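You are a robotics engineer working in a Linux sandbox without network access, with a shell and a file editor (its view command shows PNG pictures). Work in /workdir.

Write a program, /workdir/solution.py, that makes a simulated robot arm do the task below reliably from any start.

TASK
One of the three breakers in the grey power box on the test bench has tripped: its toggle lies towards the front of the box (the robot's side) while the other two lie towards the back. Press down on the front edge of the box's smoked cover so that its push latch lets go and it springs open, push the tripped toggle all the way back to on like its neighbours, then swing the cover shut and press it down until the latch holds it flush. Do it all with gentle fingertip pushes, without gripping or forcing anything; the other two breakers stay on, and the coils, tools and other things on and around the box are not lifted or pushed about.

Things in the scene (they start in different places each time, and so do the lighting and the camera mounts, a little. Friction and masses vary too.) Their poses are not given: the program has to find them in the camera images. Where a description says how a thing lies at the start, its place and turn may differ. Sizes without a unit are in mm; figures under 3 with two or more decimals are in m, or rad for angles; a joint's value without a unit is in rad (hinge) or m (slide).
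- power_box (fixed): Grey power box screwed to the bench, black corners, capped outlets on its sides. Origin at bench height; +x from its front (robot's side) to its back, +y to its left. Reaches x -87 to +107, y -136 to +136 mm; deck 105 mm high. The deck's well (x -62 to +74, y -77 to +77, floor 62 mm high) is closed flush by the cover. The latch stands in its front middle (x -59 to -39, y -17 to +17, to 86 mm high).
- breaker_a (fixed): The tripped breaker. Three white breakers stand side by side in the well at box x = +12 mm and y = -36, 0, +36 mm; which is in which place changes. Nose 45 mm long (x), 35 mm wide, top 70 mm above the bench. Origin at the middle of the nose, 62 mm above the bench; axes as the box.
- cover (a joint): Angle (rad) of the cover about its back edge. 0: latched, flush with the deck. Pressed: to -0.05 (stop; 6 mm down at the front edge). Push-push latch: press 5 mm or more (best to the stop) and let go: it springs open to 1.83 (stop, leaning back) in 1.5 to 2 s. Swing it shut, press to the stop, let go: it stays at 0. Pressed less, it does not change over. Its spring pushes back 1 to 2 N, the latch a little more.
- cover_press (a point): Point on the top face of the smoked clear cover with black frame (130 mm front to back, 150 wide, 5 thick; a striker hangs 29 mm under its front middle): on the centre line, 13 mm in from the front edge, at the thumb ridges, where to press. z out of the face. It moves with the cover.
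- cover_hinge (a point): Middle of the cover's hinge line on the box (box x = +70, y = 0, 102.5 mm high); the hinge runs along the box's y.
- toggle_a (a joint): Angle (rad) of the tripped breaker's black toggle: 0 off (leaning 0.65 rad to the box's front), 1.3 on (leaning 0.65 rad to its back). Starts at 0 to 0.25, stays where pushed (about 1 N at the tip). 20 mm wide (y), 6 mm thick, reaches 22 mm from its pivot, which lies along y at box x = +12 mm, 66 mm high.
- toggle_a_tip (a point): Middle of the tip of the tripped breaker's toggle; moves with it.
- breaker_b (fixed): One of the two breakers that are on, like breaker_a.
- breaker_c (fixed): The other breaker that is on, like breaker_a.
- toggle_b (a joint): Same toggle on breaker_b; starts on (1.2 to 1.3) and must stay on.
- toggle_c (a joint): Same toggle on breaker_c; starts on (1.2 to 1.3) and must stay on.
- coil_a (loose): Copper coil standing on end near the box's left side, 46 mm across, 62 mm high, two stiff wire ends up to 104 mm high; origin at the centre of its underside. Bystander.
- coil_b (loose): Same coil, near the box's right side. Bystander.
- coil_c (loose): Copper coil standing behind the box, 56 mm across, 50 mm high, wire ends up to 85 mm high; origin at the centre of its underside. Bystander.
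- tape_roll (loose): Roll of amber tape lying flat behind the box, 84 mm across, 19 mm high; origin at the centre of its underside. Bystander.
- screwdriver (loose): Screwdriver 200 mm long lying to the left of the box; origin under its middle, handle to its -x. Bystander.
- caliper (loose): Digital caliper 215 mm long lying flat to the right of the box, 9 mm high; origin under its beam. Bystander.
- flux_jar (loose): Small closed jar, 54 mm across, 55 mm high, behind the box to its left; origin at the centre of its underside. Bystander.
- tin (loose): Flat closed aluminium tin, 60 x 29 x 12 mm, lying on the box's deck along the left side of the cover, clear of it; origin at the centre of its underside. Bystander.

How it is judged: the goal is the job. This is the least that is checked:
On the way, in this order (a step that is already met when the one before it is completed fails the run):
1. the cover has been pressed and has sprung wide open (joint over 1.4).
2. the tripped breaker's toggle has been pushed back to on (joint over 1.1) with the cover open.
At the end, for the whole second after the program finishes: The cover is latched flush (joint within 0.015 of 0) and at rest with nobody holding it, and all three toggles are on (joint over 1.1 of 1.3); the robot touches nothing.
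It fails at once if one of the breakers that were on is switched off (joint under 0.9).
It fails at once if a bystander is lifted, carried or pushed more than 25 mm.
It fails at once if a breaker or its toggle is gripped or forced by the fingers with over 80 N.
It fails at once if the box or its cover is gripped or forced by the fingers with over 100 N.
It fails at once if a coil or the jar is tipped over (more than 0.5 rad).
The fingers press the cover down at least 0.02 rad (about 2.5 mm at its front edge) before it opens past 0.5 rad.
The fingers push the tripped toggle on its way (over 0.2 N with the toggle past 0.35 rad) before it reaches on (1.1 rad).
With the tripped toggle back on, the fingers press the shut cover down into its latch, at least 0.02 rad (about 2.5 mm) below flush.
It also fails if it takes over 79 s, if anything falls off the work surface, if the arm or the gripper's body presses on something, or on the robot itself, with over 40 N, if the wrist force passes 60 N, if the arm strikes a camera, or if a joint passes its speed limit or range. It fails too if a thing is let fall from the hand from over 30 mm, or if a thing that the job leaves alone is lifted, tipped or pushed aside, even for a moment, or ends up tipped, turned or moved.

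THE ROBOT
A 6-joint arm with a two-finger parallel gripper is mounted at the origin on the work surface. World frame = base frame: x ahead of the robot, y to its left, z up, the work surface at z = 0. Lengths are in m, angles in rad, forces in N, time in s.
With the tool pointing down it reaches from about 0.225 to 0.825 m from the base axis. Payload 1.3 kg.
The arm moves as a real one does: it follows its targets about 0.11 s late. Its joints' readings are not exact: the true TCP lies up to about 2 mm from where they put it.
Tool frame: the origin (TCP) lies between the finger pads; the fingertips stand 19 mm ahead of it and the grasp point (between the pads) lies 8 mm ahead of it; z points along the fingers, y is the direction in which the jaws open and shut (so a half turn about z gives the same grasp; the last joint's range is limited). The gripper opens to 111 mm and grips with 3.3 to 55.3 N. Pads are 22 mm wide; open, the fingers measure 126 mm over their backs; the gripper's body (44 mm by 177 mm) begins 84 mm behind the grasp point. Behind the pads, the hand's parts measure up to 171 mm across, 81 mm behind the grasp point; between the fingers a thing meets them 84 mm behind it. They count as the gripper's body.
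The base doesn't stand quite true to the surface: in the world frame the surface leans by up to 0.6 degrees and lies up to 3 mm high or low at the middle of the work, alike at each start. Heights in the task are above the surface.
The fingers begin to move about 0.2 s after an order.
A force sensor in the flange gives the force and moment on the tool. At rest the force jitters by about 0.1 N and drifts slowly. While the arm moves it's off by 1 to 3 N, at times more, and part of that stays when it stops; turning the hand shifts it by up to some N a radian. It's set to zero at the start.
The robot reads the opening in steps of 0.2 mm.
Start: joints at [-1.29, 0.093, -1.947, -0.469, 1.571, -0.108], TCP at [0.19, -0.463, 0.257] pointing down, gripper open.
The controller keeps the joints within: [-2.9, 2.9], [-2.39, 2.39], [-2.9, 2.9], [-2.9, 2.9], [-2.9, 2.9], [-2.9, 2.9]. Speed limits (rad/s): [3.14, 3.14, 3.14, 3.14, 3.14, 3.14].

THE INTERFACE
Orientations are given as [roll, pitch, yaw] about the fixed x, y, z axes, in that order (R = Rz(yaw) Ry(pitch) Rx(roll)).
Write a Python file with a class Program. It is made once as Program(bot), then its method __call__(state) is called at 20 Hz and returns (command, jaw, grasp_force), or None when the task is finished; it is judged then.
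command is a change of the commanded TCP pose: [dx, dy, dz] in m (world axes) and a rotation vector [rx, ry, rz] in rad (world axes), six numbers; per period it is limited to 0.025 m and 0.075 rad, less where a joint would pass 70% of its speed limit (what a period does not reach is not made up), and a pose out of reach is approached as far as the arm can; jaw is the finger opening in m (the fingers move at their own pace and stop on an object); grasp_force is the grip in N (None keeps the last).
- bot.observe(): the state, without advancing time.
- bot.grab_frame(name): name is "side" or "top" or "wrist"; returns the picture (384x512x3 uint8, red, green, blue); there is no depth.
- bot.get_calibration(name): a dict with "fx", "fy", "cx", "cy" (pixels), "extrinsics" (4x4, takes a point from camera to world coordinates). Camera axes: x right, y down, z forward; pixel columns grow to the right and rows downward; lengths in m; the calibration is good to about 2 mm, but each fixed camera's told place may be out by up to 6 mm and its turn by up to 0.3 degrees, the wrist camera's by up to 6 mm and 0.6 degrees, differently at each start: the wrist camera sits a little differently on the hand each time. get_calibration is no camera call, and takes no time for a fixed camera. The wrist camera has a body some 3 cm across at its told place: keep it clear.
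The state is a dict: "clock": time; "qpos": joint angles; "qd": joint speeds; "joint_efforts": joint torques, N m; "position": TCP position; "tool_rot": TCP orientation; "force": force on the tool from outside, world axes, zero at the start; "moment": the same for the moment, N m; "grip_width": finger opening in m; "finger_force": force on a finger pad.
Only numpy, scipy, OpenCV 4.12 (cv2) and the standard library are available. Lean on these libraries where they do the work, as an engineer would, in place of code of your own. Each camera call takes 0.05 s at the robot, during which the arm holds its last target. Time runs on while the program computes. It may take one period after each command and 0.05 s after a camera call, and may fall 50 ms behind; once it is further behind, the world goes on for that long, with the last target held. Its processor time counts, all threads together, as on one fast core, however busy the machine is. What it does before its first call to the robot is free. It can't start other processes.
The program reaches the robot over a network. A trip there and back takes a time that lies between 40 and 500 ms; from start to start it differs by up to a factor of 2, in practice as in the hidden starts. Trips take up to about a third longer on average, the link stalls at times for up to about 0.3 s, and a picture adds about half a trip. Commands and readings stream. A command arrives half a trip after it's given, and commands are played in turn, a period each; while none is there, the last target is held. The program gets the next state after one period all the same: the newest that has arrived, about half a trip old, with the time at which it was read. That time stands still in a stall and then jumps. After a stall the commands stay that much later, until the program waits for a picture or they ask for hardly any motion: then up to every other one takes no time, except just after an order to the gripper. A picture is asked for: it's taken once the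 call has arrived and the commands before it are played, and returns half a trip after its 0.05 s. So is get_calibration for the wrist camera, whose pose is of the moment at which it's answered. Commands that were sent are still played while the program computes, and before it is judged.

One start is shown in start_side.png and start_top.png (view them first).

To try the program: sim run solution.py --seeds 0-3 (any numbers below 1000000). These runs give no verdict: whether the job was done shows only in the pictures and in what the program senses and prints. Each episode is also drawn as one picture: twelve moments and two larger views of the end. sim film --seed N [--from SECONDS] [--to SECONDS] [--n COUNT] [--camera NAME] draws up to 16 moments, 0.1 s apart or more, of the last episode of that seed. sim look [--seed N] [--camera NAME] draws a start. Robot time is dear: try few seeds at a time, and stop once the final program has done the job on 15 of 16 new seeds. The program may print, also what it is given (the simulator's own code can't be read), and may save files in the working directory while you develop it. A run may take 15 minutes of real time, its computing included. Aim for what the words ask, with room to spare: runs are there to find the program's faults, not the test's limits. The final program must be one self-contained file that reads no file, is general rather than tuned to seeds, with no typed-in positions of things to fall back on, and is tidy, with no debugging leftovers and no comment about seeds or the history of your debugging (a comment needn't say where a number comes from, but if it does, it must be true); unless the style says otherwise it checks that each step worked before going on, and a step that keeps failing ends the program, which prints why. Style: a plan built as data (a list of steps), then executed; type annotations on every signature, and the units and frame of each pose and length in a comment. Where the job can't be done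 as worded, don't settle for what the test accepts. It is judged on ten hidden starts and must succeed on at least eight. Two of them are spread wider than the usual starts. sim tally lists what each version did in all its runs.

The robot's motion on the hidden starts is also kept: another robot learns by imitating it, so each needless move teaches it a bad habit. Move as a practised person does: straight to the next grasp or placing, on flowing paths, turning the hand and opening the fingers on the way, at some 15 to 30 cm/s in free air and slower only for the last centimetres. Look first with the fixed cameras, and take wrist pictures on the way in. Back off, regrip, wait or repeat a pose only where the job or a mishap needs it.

View /workdir/start_side.png

View /workdir/start_top.png

```bash
cd /workdir; ls -la; sim --help; sim run --help; sim look --help; sim film --help; python -V; nproc
```

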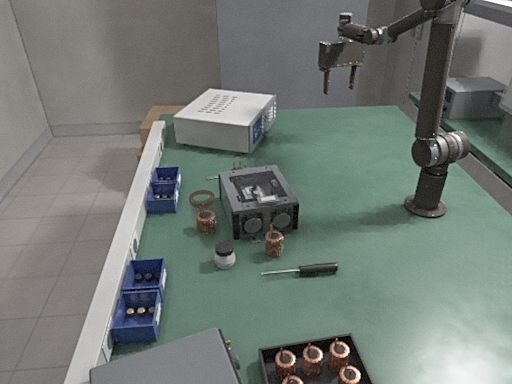

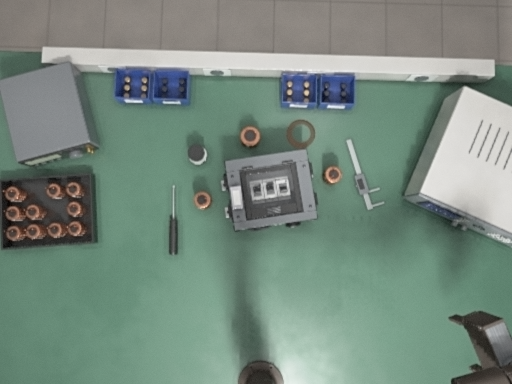

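```text
total 532
drwxr-xr-x  3 agent agent   4096 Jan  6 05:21 .
drwxr-xr-x 23 root  root    4096 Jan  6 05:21 ..
drwxr-xr-x  2 agent agent   4096 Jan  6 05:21 pics
-rw-r--r--  1 agent agent 285867 Jan  1  1970 start_side.png
-rw-r--r--  1 agent agent 243038 Jan  1  1970 start_top.png
usage: sim [-h] {run,look,film,tally} ...

positional arguments:
  {run,look,film,tally}

options:
  -h, --help            show this help message and exit
usage: sim run [-h] [--seeds SEEDS] [--film] program

positional arguments:
  program

options:
  -h, --help     show this help message and exit
  --seeds SEEDS
  --film
usage: sim look [-h] [--seed SEED] [--camera CAMERA]

options:
  -h, --help       show this help message and exit
  --seed SEED
  --camera CAMERA
usage: sim film [-h] [--seed SEED] [--from START] [--to STOP] [--n N]
                [--camera CAMERA]

options:
  -h, --help       show this help message and exit
  --seed SEED
  --from START
  --to STOP
  --n N
  --camera CAMERA
Python 3.13.15
4
```

```bash
cd /workdir; cat > probe.py <<'E'
import numpy as np, cv2, pickle, time
class Program:
    def __init__(s,bot):
        s.bot=bot; np.set_printoptions(precision=4,suppress=True)
        d={'st':bot.observe()}
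        print(d['st'])
        for n in ('top','side','wrist'):
            d[n]=(bot.grab_frame(n),bot.get_calibration(n)); print(n,d[n][1], bot.observe()['clock'])
        pickle.dump(d,open('data/p%d.pkl'%(time.time()*1000),'wb'))
    def __call__(s,st): return None
E
mkdir -p data; sim run probe.py --seeds 0-1; ls data pics; sim look --seed 2 --camera top; sim look --seed 2 --camera wrist; sim tally
```

```text
seed 0: ran (2.07 s)
  peaks (forces smoothed over 0.04 s; joint_speed as a share of its limit): {'wrist_N': 1.8, 'joint_speed': 0.02}
  printed:
    {'clock': 0.0, 'qpos': array([-1.2918,  0.104 , -1.9539, -0.4594,  1.5687, -0.1076]), 'qd': array([ 0.0017, -0.0408,  0.0498, -0.0641, -0.0073, -0.0007]), 'joint_efforts': array([  0.0439, -10.6465,   8.0743,  -1.8351,  -0.0008,   0.0031]), 'position': array([ 0.187 , -0.4594,  0.2474]), 'tool_rot': array([-3.1407,  0.0278, -1.1842]), 'force': array([0., 0., 0.]), 'moment': array([-0.0001, -0.0011,  0.0006]), 'finger_force': 0.0, 'grip_width': 0.1111}
    top {'fx': 429.37628294318984, 'fy': 429.37628294318984, 'cx': 252.34950165916933, 'cy': 185.1414847854332, 'extrinsics': array([[-0.0073, -0.9964,  0.0845,  0.4682],
           [-1.    ,  0.0073, -0.0012,  0.0272],
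           [ 0.0006, -0.0845, -0.9964,  1.2277],
           [ 0.    ,  0.    ,  0.    ,  1.    ]])} 0.1583
    side {'fx': 397.48846346280396, 'fy': 397.48846346280396, 'cx': 258.8683882096775, 'cy': 196.1295594314027, 'extrinsics': array([[-0.9988,  0.0054, -0.0493,  0.6225],
           [ 0.0443,  0.5422, -0.8391,  0.9874],
           [ 0.0222, -0.8402, -0.5418,  0.7086],
           [ 0.    ,  0.    ,  0.    ,  1.    ]])} 0.3917
    wrist {'fx': 387.8232680617433, 'fy': 387.8232680617433, 'cx': 257.1208939476364, 'cy': 193.76451574918082, 'extrinsics': array([[-0.9263, -0.3614, -0.1062,  0.2278],
           [-0.3767,  0.8877,  0.2647, -0.5269],
           [-0.0014,  0.2852, -0.9585,  0.3909],
           [ 0.    ,  0.    ,  0.    ,  1.    ]])} 0.7167
seed 1: ran (1.92 s)
  peaks (forces smoothed over 0.04 s; joint_speed as a share of its limit): {'wrist_N': 1.8, 'joint_speed': 0.02}
  printed:
    {'clock': 0.0, 'qpos': array([-1.2918,  0.104 , -1.9539, -0.4594,  1.5687, -0.1076]), 'qd': array([ 0.0003, -0.0398,  0.0501, -0.0633, -0.0034,  0.0011]), 'joint_efforts': array([  0.0455, -10.6565,   8.0781,  -1.834 ,   0.0076,   0.0071]), 'position': array([ 0.187 , -0.4594,  0.2474]), 'tool_rot': array([-3.1407,  0.0278, -1.1842]), 'force': array([0., 0., 0.]), 'moment': array([0.0124, 0.0083, 0.0047]), 'finger_force': 0.0, 'grip_width': 0.1111}
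    top {'fx': 429.37628294318984, 'fy': 429.37628294318984, 'cx': 252.34950165916933, 'cy': 185.1414847854332, 'extrinsics': array([[-0.0201, -0.9954,  0.0941,  0.4507],
           [-0.9998,  0.0204,  0.0022,  0.0378],
           [-0.0041, -0.094 , -0.9956,  1.2489],
           [ 0.    ,  0.    ,  0.    ,  1.    ]])} 0.1333
    side {'fx': 397.48846346280396, 'fy': 397.48846346280396, 'cx': 258.8683882096775, 'cy': 196.1295594314027, 'extrinsics': array([[-0.9973,  0.051 , -0.0524,  0.6222],
           [ 0.0718,  0.5465, -0.8344,  1.0017],
           [-0.0139, -0.8359, -0.5487,  0.7231],
           [ 0.    ,  0.    ,  0.    ,  1.    ]])} 0.3083
    wrist {'fx': 387.8232680617433, 'fy': 387.8232680617433, 'cx': 257.1208939476364, 'cy': 193.76451574918082, 'extrinsics': array([[-0.9263, -0.3616, -0.106 ,  0.2279],
           [-0.3768,  0.888 ,  0.2637, -0.5269],
           [-0.0013,  0.2842, -0.9588,  0.3914],
           [ 0.    ,  0.    ,  0.    ,  1.    ]])} 0.575
2 run
data:
p1799212920432.pkl

pics:
picture: /workdir/pics/look_1.png
picture: /workdir/pics/look_2.png
version 1, probe.py: 2 runs, on seeds 0-1; peak wrist force 2 N, highest fall 0 mm, largest shift of a thing to be left alone 0 mm
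The program as it stands hasn't run.
```

View /workdir/pics/look_1.png

View /workdir/pics/look_2.png

```bash
cd /workdir; ls -la data pics; python -c "
import cv2
a=cv2.imread('start_top.png')[120:260,180:360];b=cv2.imread('start_side.png')[135:275,170:350]
import numpy as np
cv2.imwrite('z.png',cv2.resize(np.hstack([a,b]),None,fx=4.5,fy=4.5,interpolation=cv2.INTER_CUBIC))"
```

View /workdir/z.png

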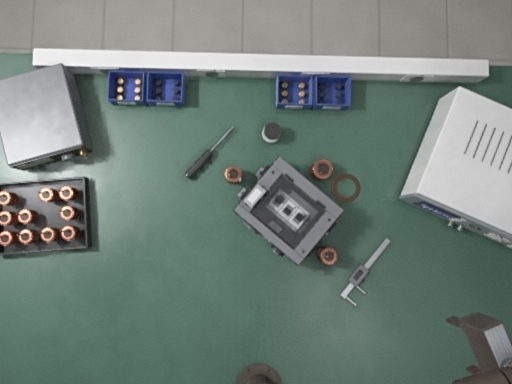

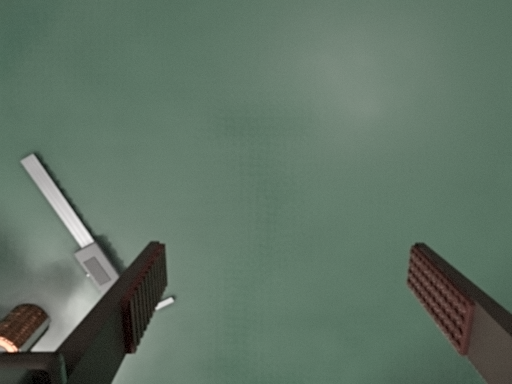

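```text
data:
total 1740
drwxr-xr-x 2 agent agent    4096 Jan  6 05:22 .
drwxr-xr-x 4 agent agent    4096 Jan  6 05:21 ..
-rw-r--r-- 1 agent agent 1771043 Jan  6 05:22 p1799212920432.pkl

pics:
total 472
drwxr-xr-x 2 agent agent   4096 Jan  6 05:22 .
drwxr-xr-x 4 agent agent   4096 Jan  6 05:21 ..
-rw-r--r-- 1 agent agent 243531 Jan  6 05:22 look_1.png
-rw-r--r-- 1 agent agent 225774 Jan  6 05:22 look_2.png
```

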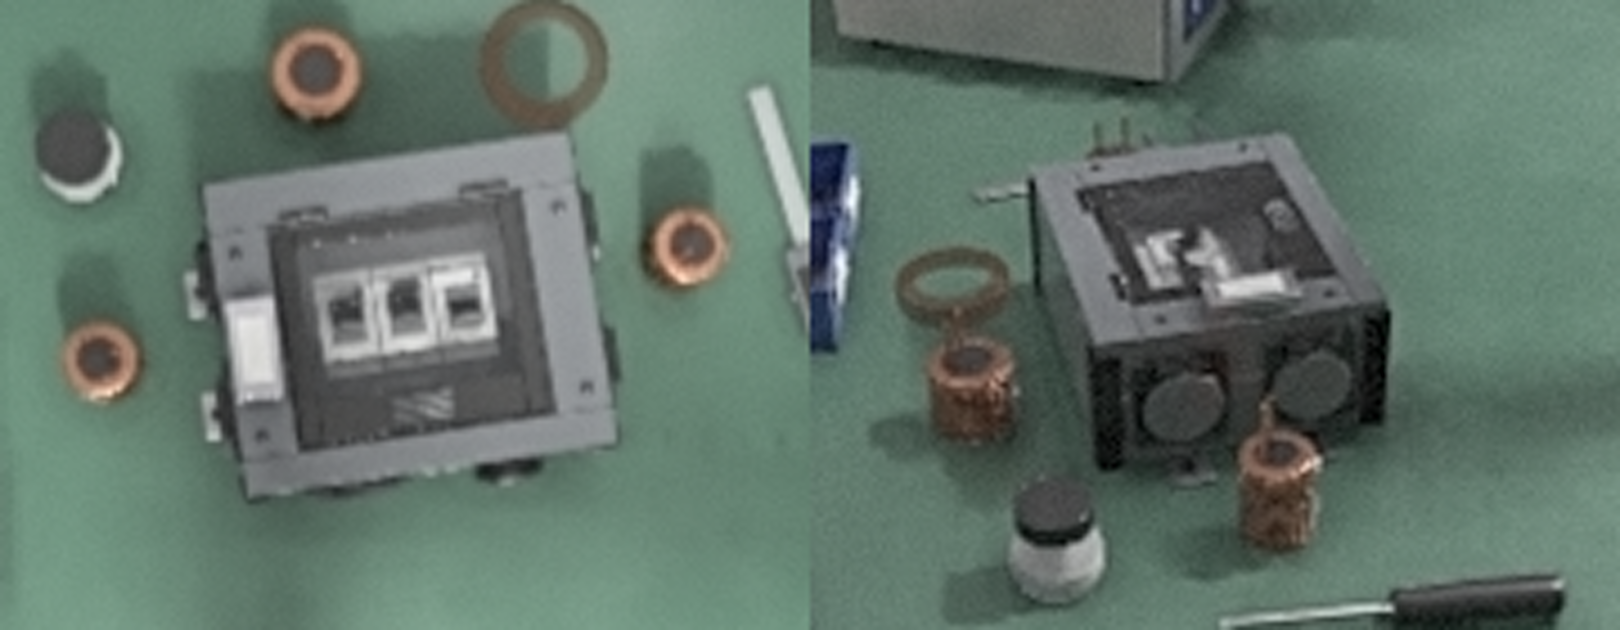

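```bash
cd /workdir; mkdir -p looks; for s in $(seq 0 47); do p=$(sim look --seed $s --camera top | awk '{print $2}'); mv $p looks/top_$s.png; done; python -c "
import cv2,numpy as np
im=[cv2.imread(f'looks/top_{i}.png')[70:310,130:400] for i in range(48)]
cv2.imwrite('z.png',np.vstack([np.hstack(im[r*8:r*8+8]) for r in range(6)]))
import pickle,glob
from scipy.spatial.transform import Rotation as R
d=pickle.load(open(glob.glob('data/*')[0],'rb'))
T=np.eye(4);T[:3,:3]=R.from_euler('xyz',d['st']['tool_rot']).as_matrix();T[:3,3]=d['st']['position']
print(np.linalg.inv(T)@d['wrist'][1]['extrinsics'])
cv2.imwrite('z2.png',cv2.resize(np.hstack([d['wrist'][0][200:384,60:220],d['wrist'][0][200:384,352:]])[...,::-1],None,fx=4.5,fy=4.5,interpolation=cv2.INTER_CUBIC))
"
```

View /workdir/z.png

View /workdir/z2.png

```text
[[-3.38992334e-04 -9.66008283e-01 -2.58510893e-01  7.38674195e-02]
 [ 9.99999786e-01 -1.82993798e-04 -6.27512191e-04 -1.24952820e-02]
 [ 5.58876084e-04 -2.58511050e-01  9.66008139e-01 -1.45649665e-01]
 [ 0.00000000e+00  0.00000000e+00  0.00000000e+00  1.00000000e+00]]
```

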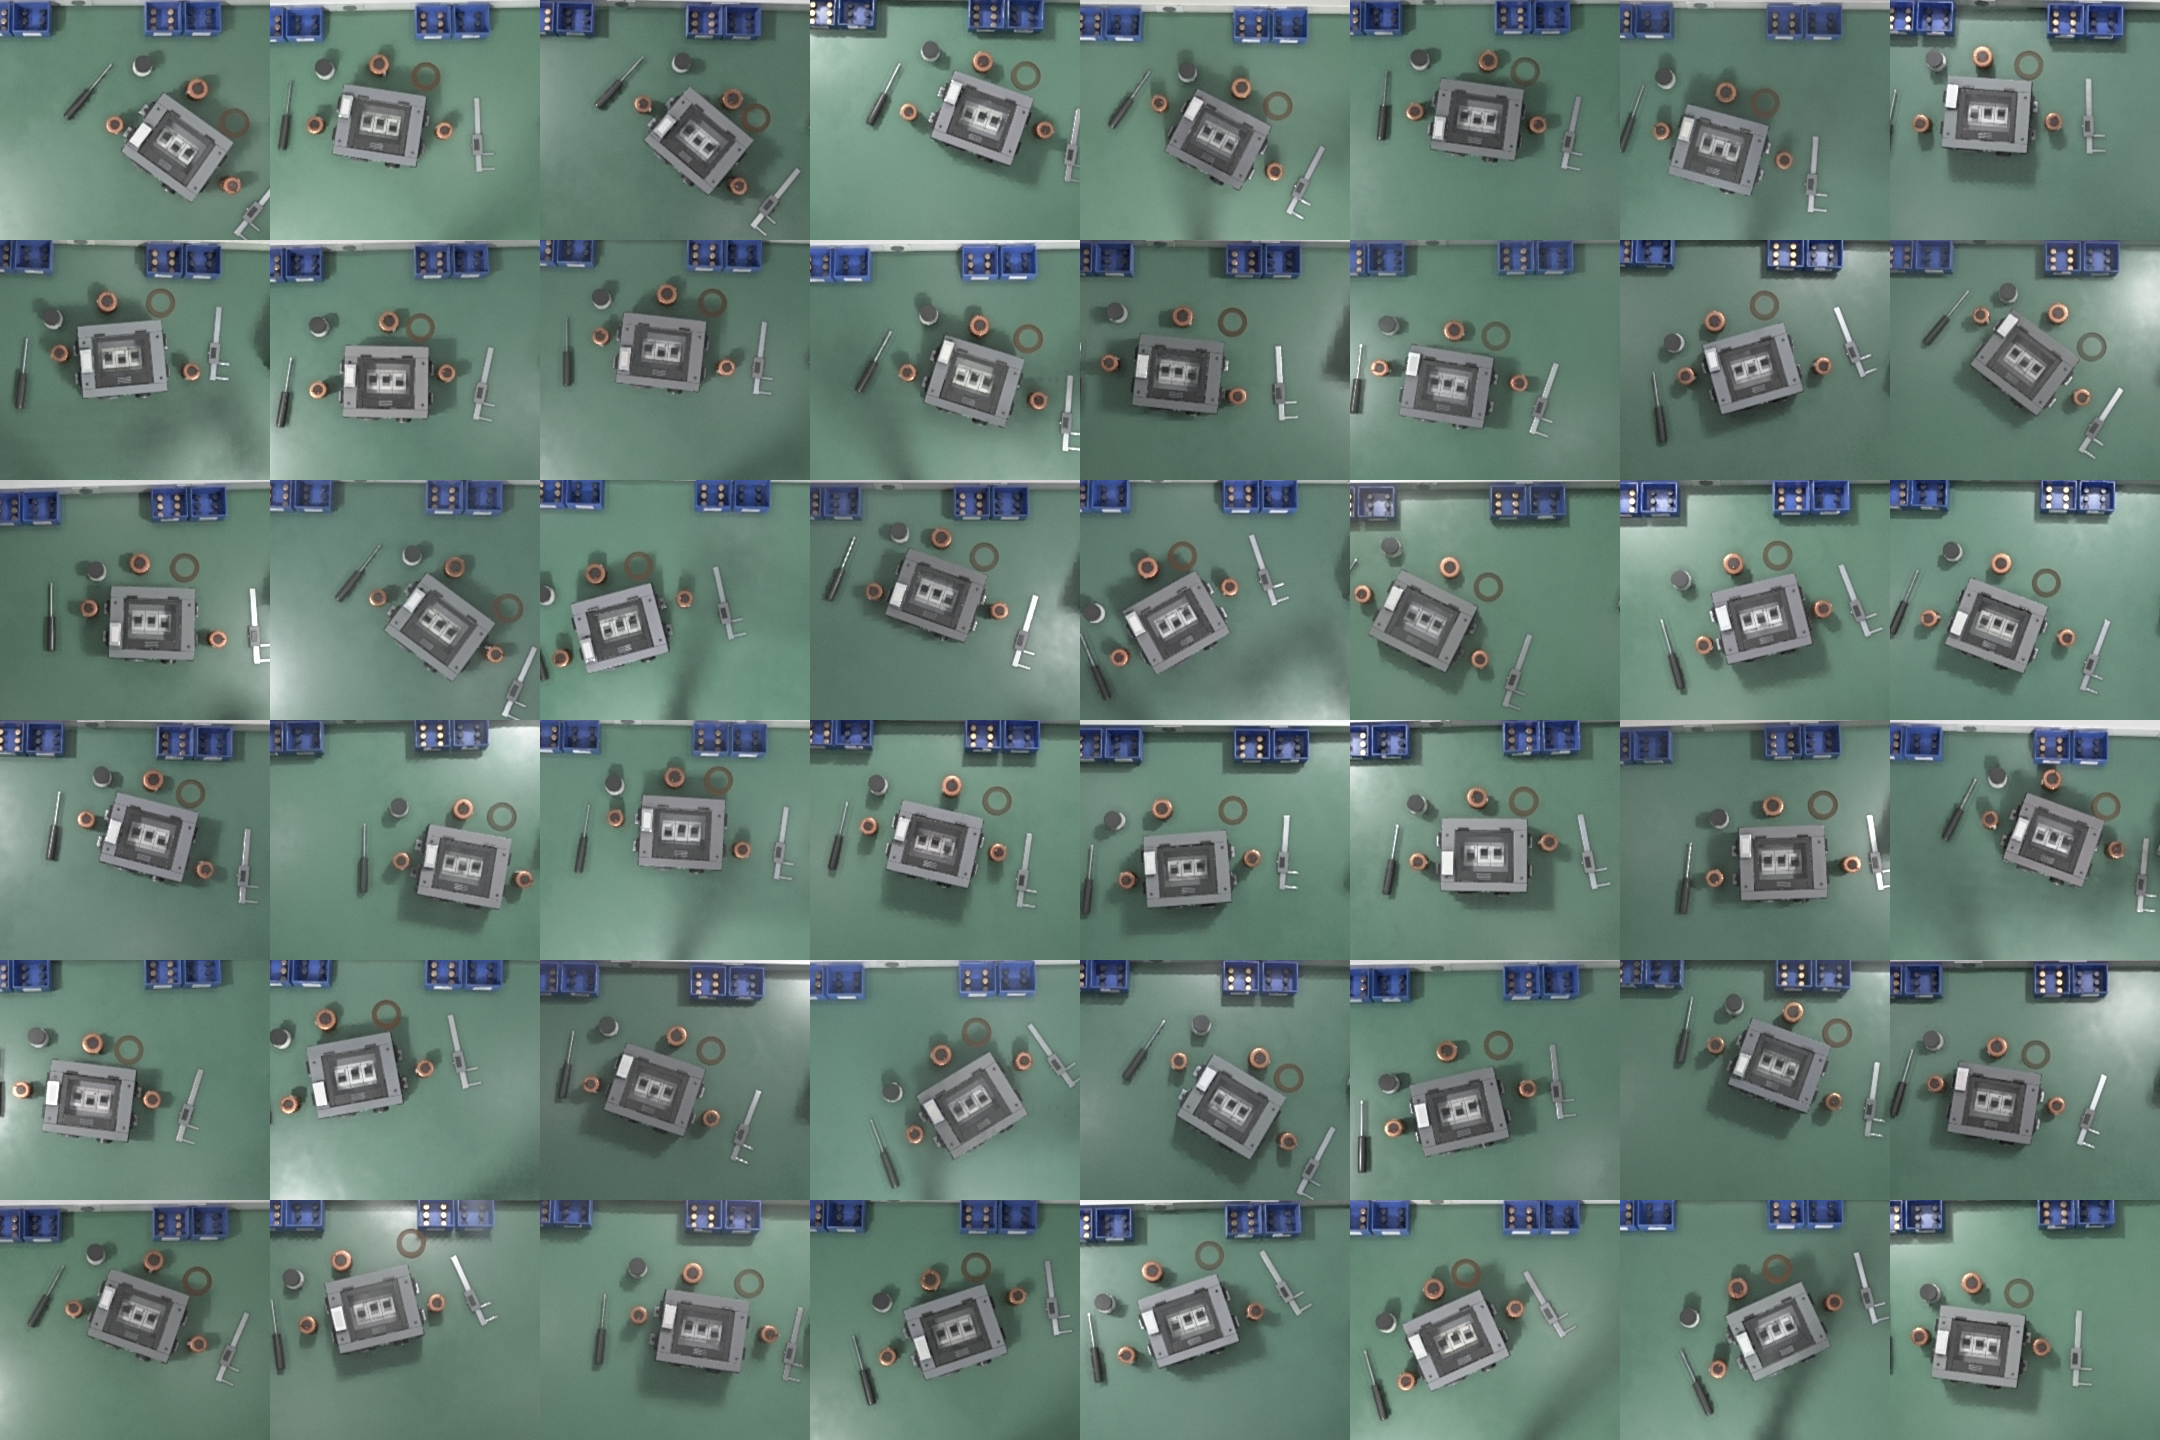

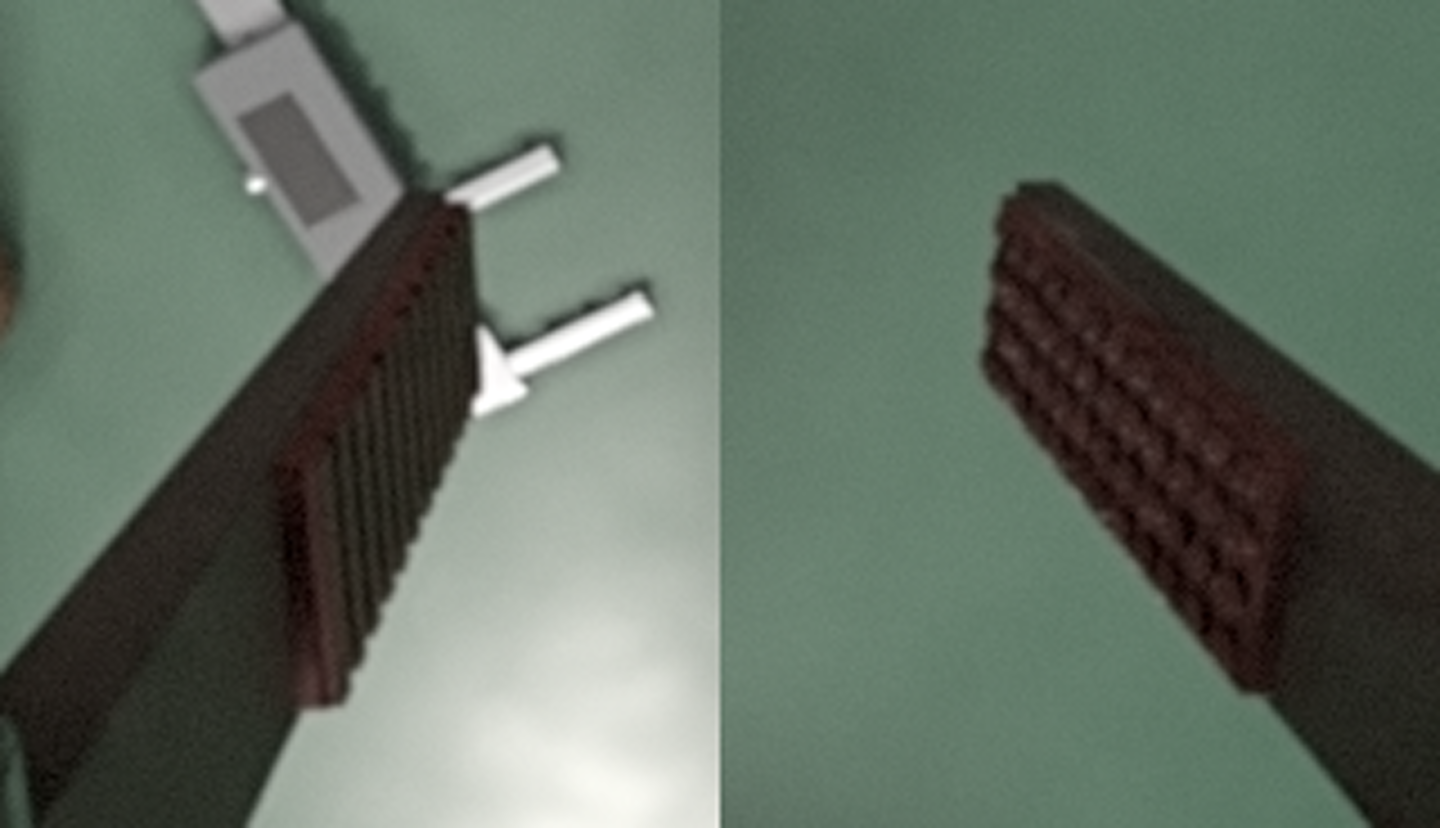

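```bash
cd /workdir; cat > vis.py <<'E'
import numpy as np, cv2
def project(cal,P):
    T=np.linalg.inv(cal['extrinsics']); Q=P@T[:3,:3].T+T[:3,3]
    return np.stack([cal['fx']*Q[...,0]/Q[...,2]+cal['cx'],cal['fy']*Q[...,1]/Q[...,2]+cal['cy']],-1)
def sample(img,uv):
    return cv2.remap(img,uv[...,0].astype('f4'),uv[...,1].astype('f4'),cv2.INTER_LINEAR,borderMode=cv2.BORDER_REPLICATE)
def coarse(img,cal):
    r=0.005
    xs=np.arange(0.12,0.98,r); ys=np.arange(-0.55,0.55,r)
    X,Y=np.meshgrid(xs,ys,indexing='ij')
    m=sample(cv2.GaussianBlur(img,(0,0),0.8).astype('f4'),project(cal,np.stack([X,Y,0*X+.105],-1)))
    g=np.log(m.mean(2)+10); green=np.clip((m[...,1]-(m[...,0]+m[...,2])/2)/(m.mean(2)+10)/0.12,0,1)
    best=(-9,)
    k=np.arange(-28,29)*r; U,V=np.meshgrid(k,k,indexing='ij'); n=20
    for yaw in np.radians(np.arange(-75,76,5)):
        x=np.cos(yaw)*U+np.sin(yaw)*V; y=-np.sin(yaw)*U+np.cos(yaw)*V
        deck=(abs(x-.012)<.095)&(abs(y)<.115); well=(abs(x-.006)<.068)&(abs(y)<.077); br=(abs(x-.012)<.022)&(abs(y)<.053)
        t=np.where(br,.3,np.where(well,-.6,0.)); t=np.where(deck,t-t[deck].mean(),0).astype('f4')
        s=cv2.matchTemplate(g,t,cv2.TM_CCOEFF_NORMED)+cv2.matchTemplate(green,(~deck).astype('f4'),cv2.TM_CCOEFF_NORMED)
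        _,v,_,(j,i)=cv2.minMaxLoc(s)
        if v>best[0]: best=(v,xs[i+28],ys[j+28],yaw)
    return best
E
cat > t.py <<'E'
from vis import *
import pickle,glob,time
d=pickle.load(open(glob.glob('data/p*')[0],'rb')); cal=d['top'][1]
out=[]
for s in range(48):
    img=cv2.imread(f'looks/top_{s}.png')[...,::-1].copy(); t=time.process_time()
    v,x,y,yaw=coarse(img,cal); print(s,np.round([v,x,y,np.degrees(yaw),time.process_time()-t],3))
    U,V=np.meshgrid(np.arange(.13,-.11,-.001),np.arange(.13,-.13,-.001),indexing='ij')
    out.append(sample(img,project(cal,np.stack([x+np.cos(yaw)*U-np.sin(yaw)*V,y+np.sin(yaw)*U+np.cos(yaw)*V,0*U+.105],-1))))
cv2.imwrite('z.png',np.vstack([np.hstack(out[r*8:r*8+8]) for r in range(6)])[...,::-1])
E
python t.py
```

View /workdir/z.png

```text
0 [  1.308   0.47   -0.11  -35.      0.038]
1 [  1.372   0.53    0.065 -10.      0.035]
2 [ 1.231e+00  4.900e-01 -6.000e-02 -4.000e+01  3.400e-02]
3 [  1.358   0.545  -0.1   -20.      0.034]
4 [ 1.314e+00  4.900e-01 -1.000e-02 -2.500e+01  3.200e-02]
5 [  1.339   0.545   0.015 -10.      0.034]
6 [  1.349   0.465   0.09  -15.      0.033]
7 [ 1.316  0.555  0.095 -5.     0.033]
8 [1.398 0.545 0.025 5.    0.033]
9 [1.404 0.485 0.045 0.    0.033]
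10 [ 1.329  0.56   0.03  -5.     0.032]
11 [  1.271   0.485  -0.08  -20.      0.033]
12 [ 1.358  0.505  0.09  -5.     0.032]
13 [  1.323   0.475   0.095 -10.      0.033]
14 [ 1.288  0.52   0.    15.     0.033]
15 [ 1.25e+00  5.35e-01  0.00e+00 -3.50e+01  3.40e-02]
16 [ 1.331  0.48  -0.05   0.     0.033]
17 [ 1.321e+00  4.700e-01 -9.000e-02 -3.500e+01  3.300e-02]
18 [ 1.376  0.47   0.135 15.     0.033]
19 [  1.338   0.555   0.02  -20.      0.033]
20 [ 1.353  0.485  0.09  30.     0.033]
21 [  1.271   0.49    0.16  -25.      0.033]
22 [ 1.328  0.49  -0.025 15.     0.029]
23 [  1.433   0.475   0.07  -20.      0.03 ]
24 [  1.358   0.55   -0.04  -15.      0.029]
25 [  1.305   0.47   -0.16  -10.      0.03 ]
26 [ 1.37  0.56 -0.02 -5.    0.03]
27 [  1.395   0.53    0.025 -15.      0.03 ]
28 [1.357 0.465 0.065 5.    0.03 ]
29 [ 1.344  0.5   -0.005  0.     0.03 ]
30 [ 1.33   0.48  -0.075  0.     0.032]
31 [  1.353   0.54   -0.08  -20.      0.031]
32 [  1.278   0.49    0.115 -10.      0.032]
33 [ 1.326  0.555  0.125 10.     0.031]
34 [  1.278   0.515   0.05  -20.      0.031]
35 [ 1.352  0.475 -0.08  30.     0.032]
36 [  1.25    0.475  -0.04  -30.      0.033]
37 [ 1.358  0.46   0.06  15.     0.033]
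38 [  1.283   0.58   -0.065 -20.      0.032]
39 [  1.321   0.48    0.075 -10.      0.03 ]
40 [ 1.34e+00  5.55e-01 -1.00e-02 -2.00e+01  3.10e-02]
41 [ 1.24   0.57   0.075 10.     0.032]
42 [  1.331   0.51   -0.075 -10.      0.032]
43 [ 1.399  0.51  -0.035 20.     0.03 ]
44 [ 1.326  0.54   0.06  20.     0.03 ]
45 [ 1.33   0.49   0.065 25.     0.03 ]
46 [ 1.246  0.51  -0.07  25.     0.031]
47 [  1.358   0.475   0.12  -10.      0.031]
```

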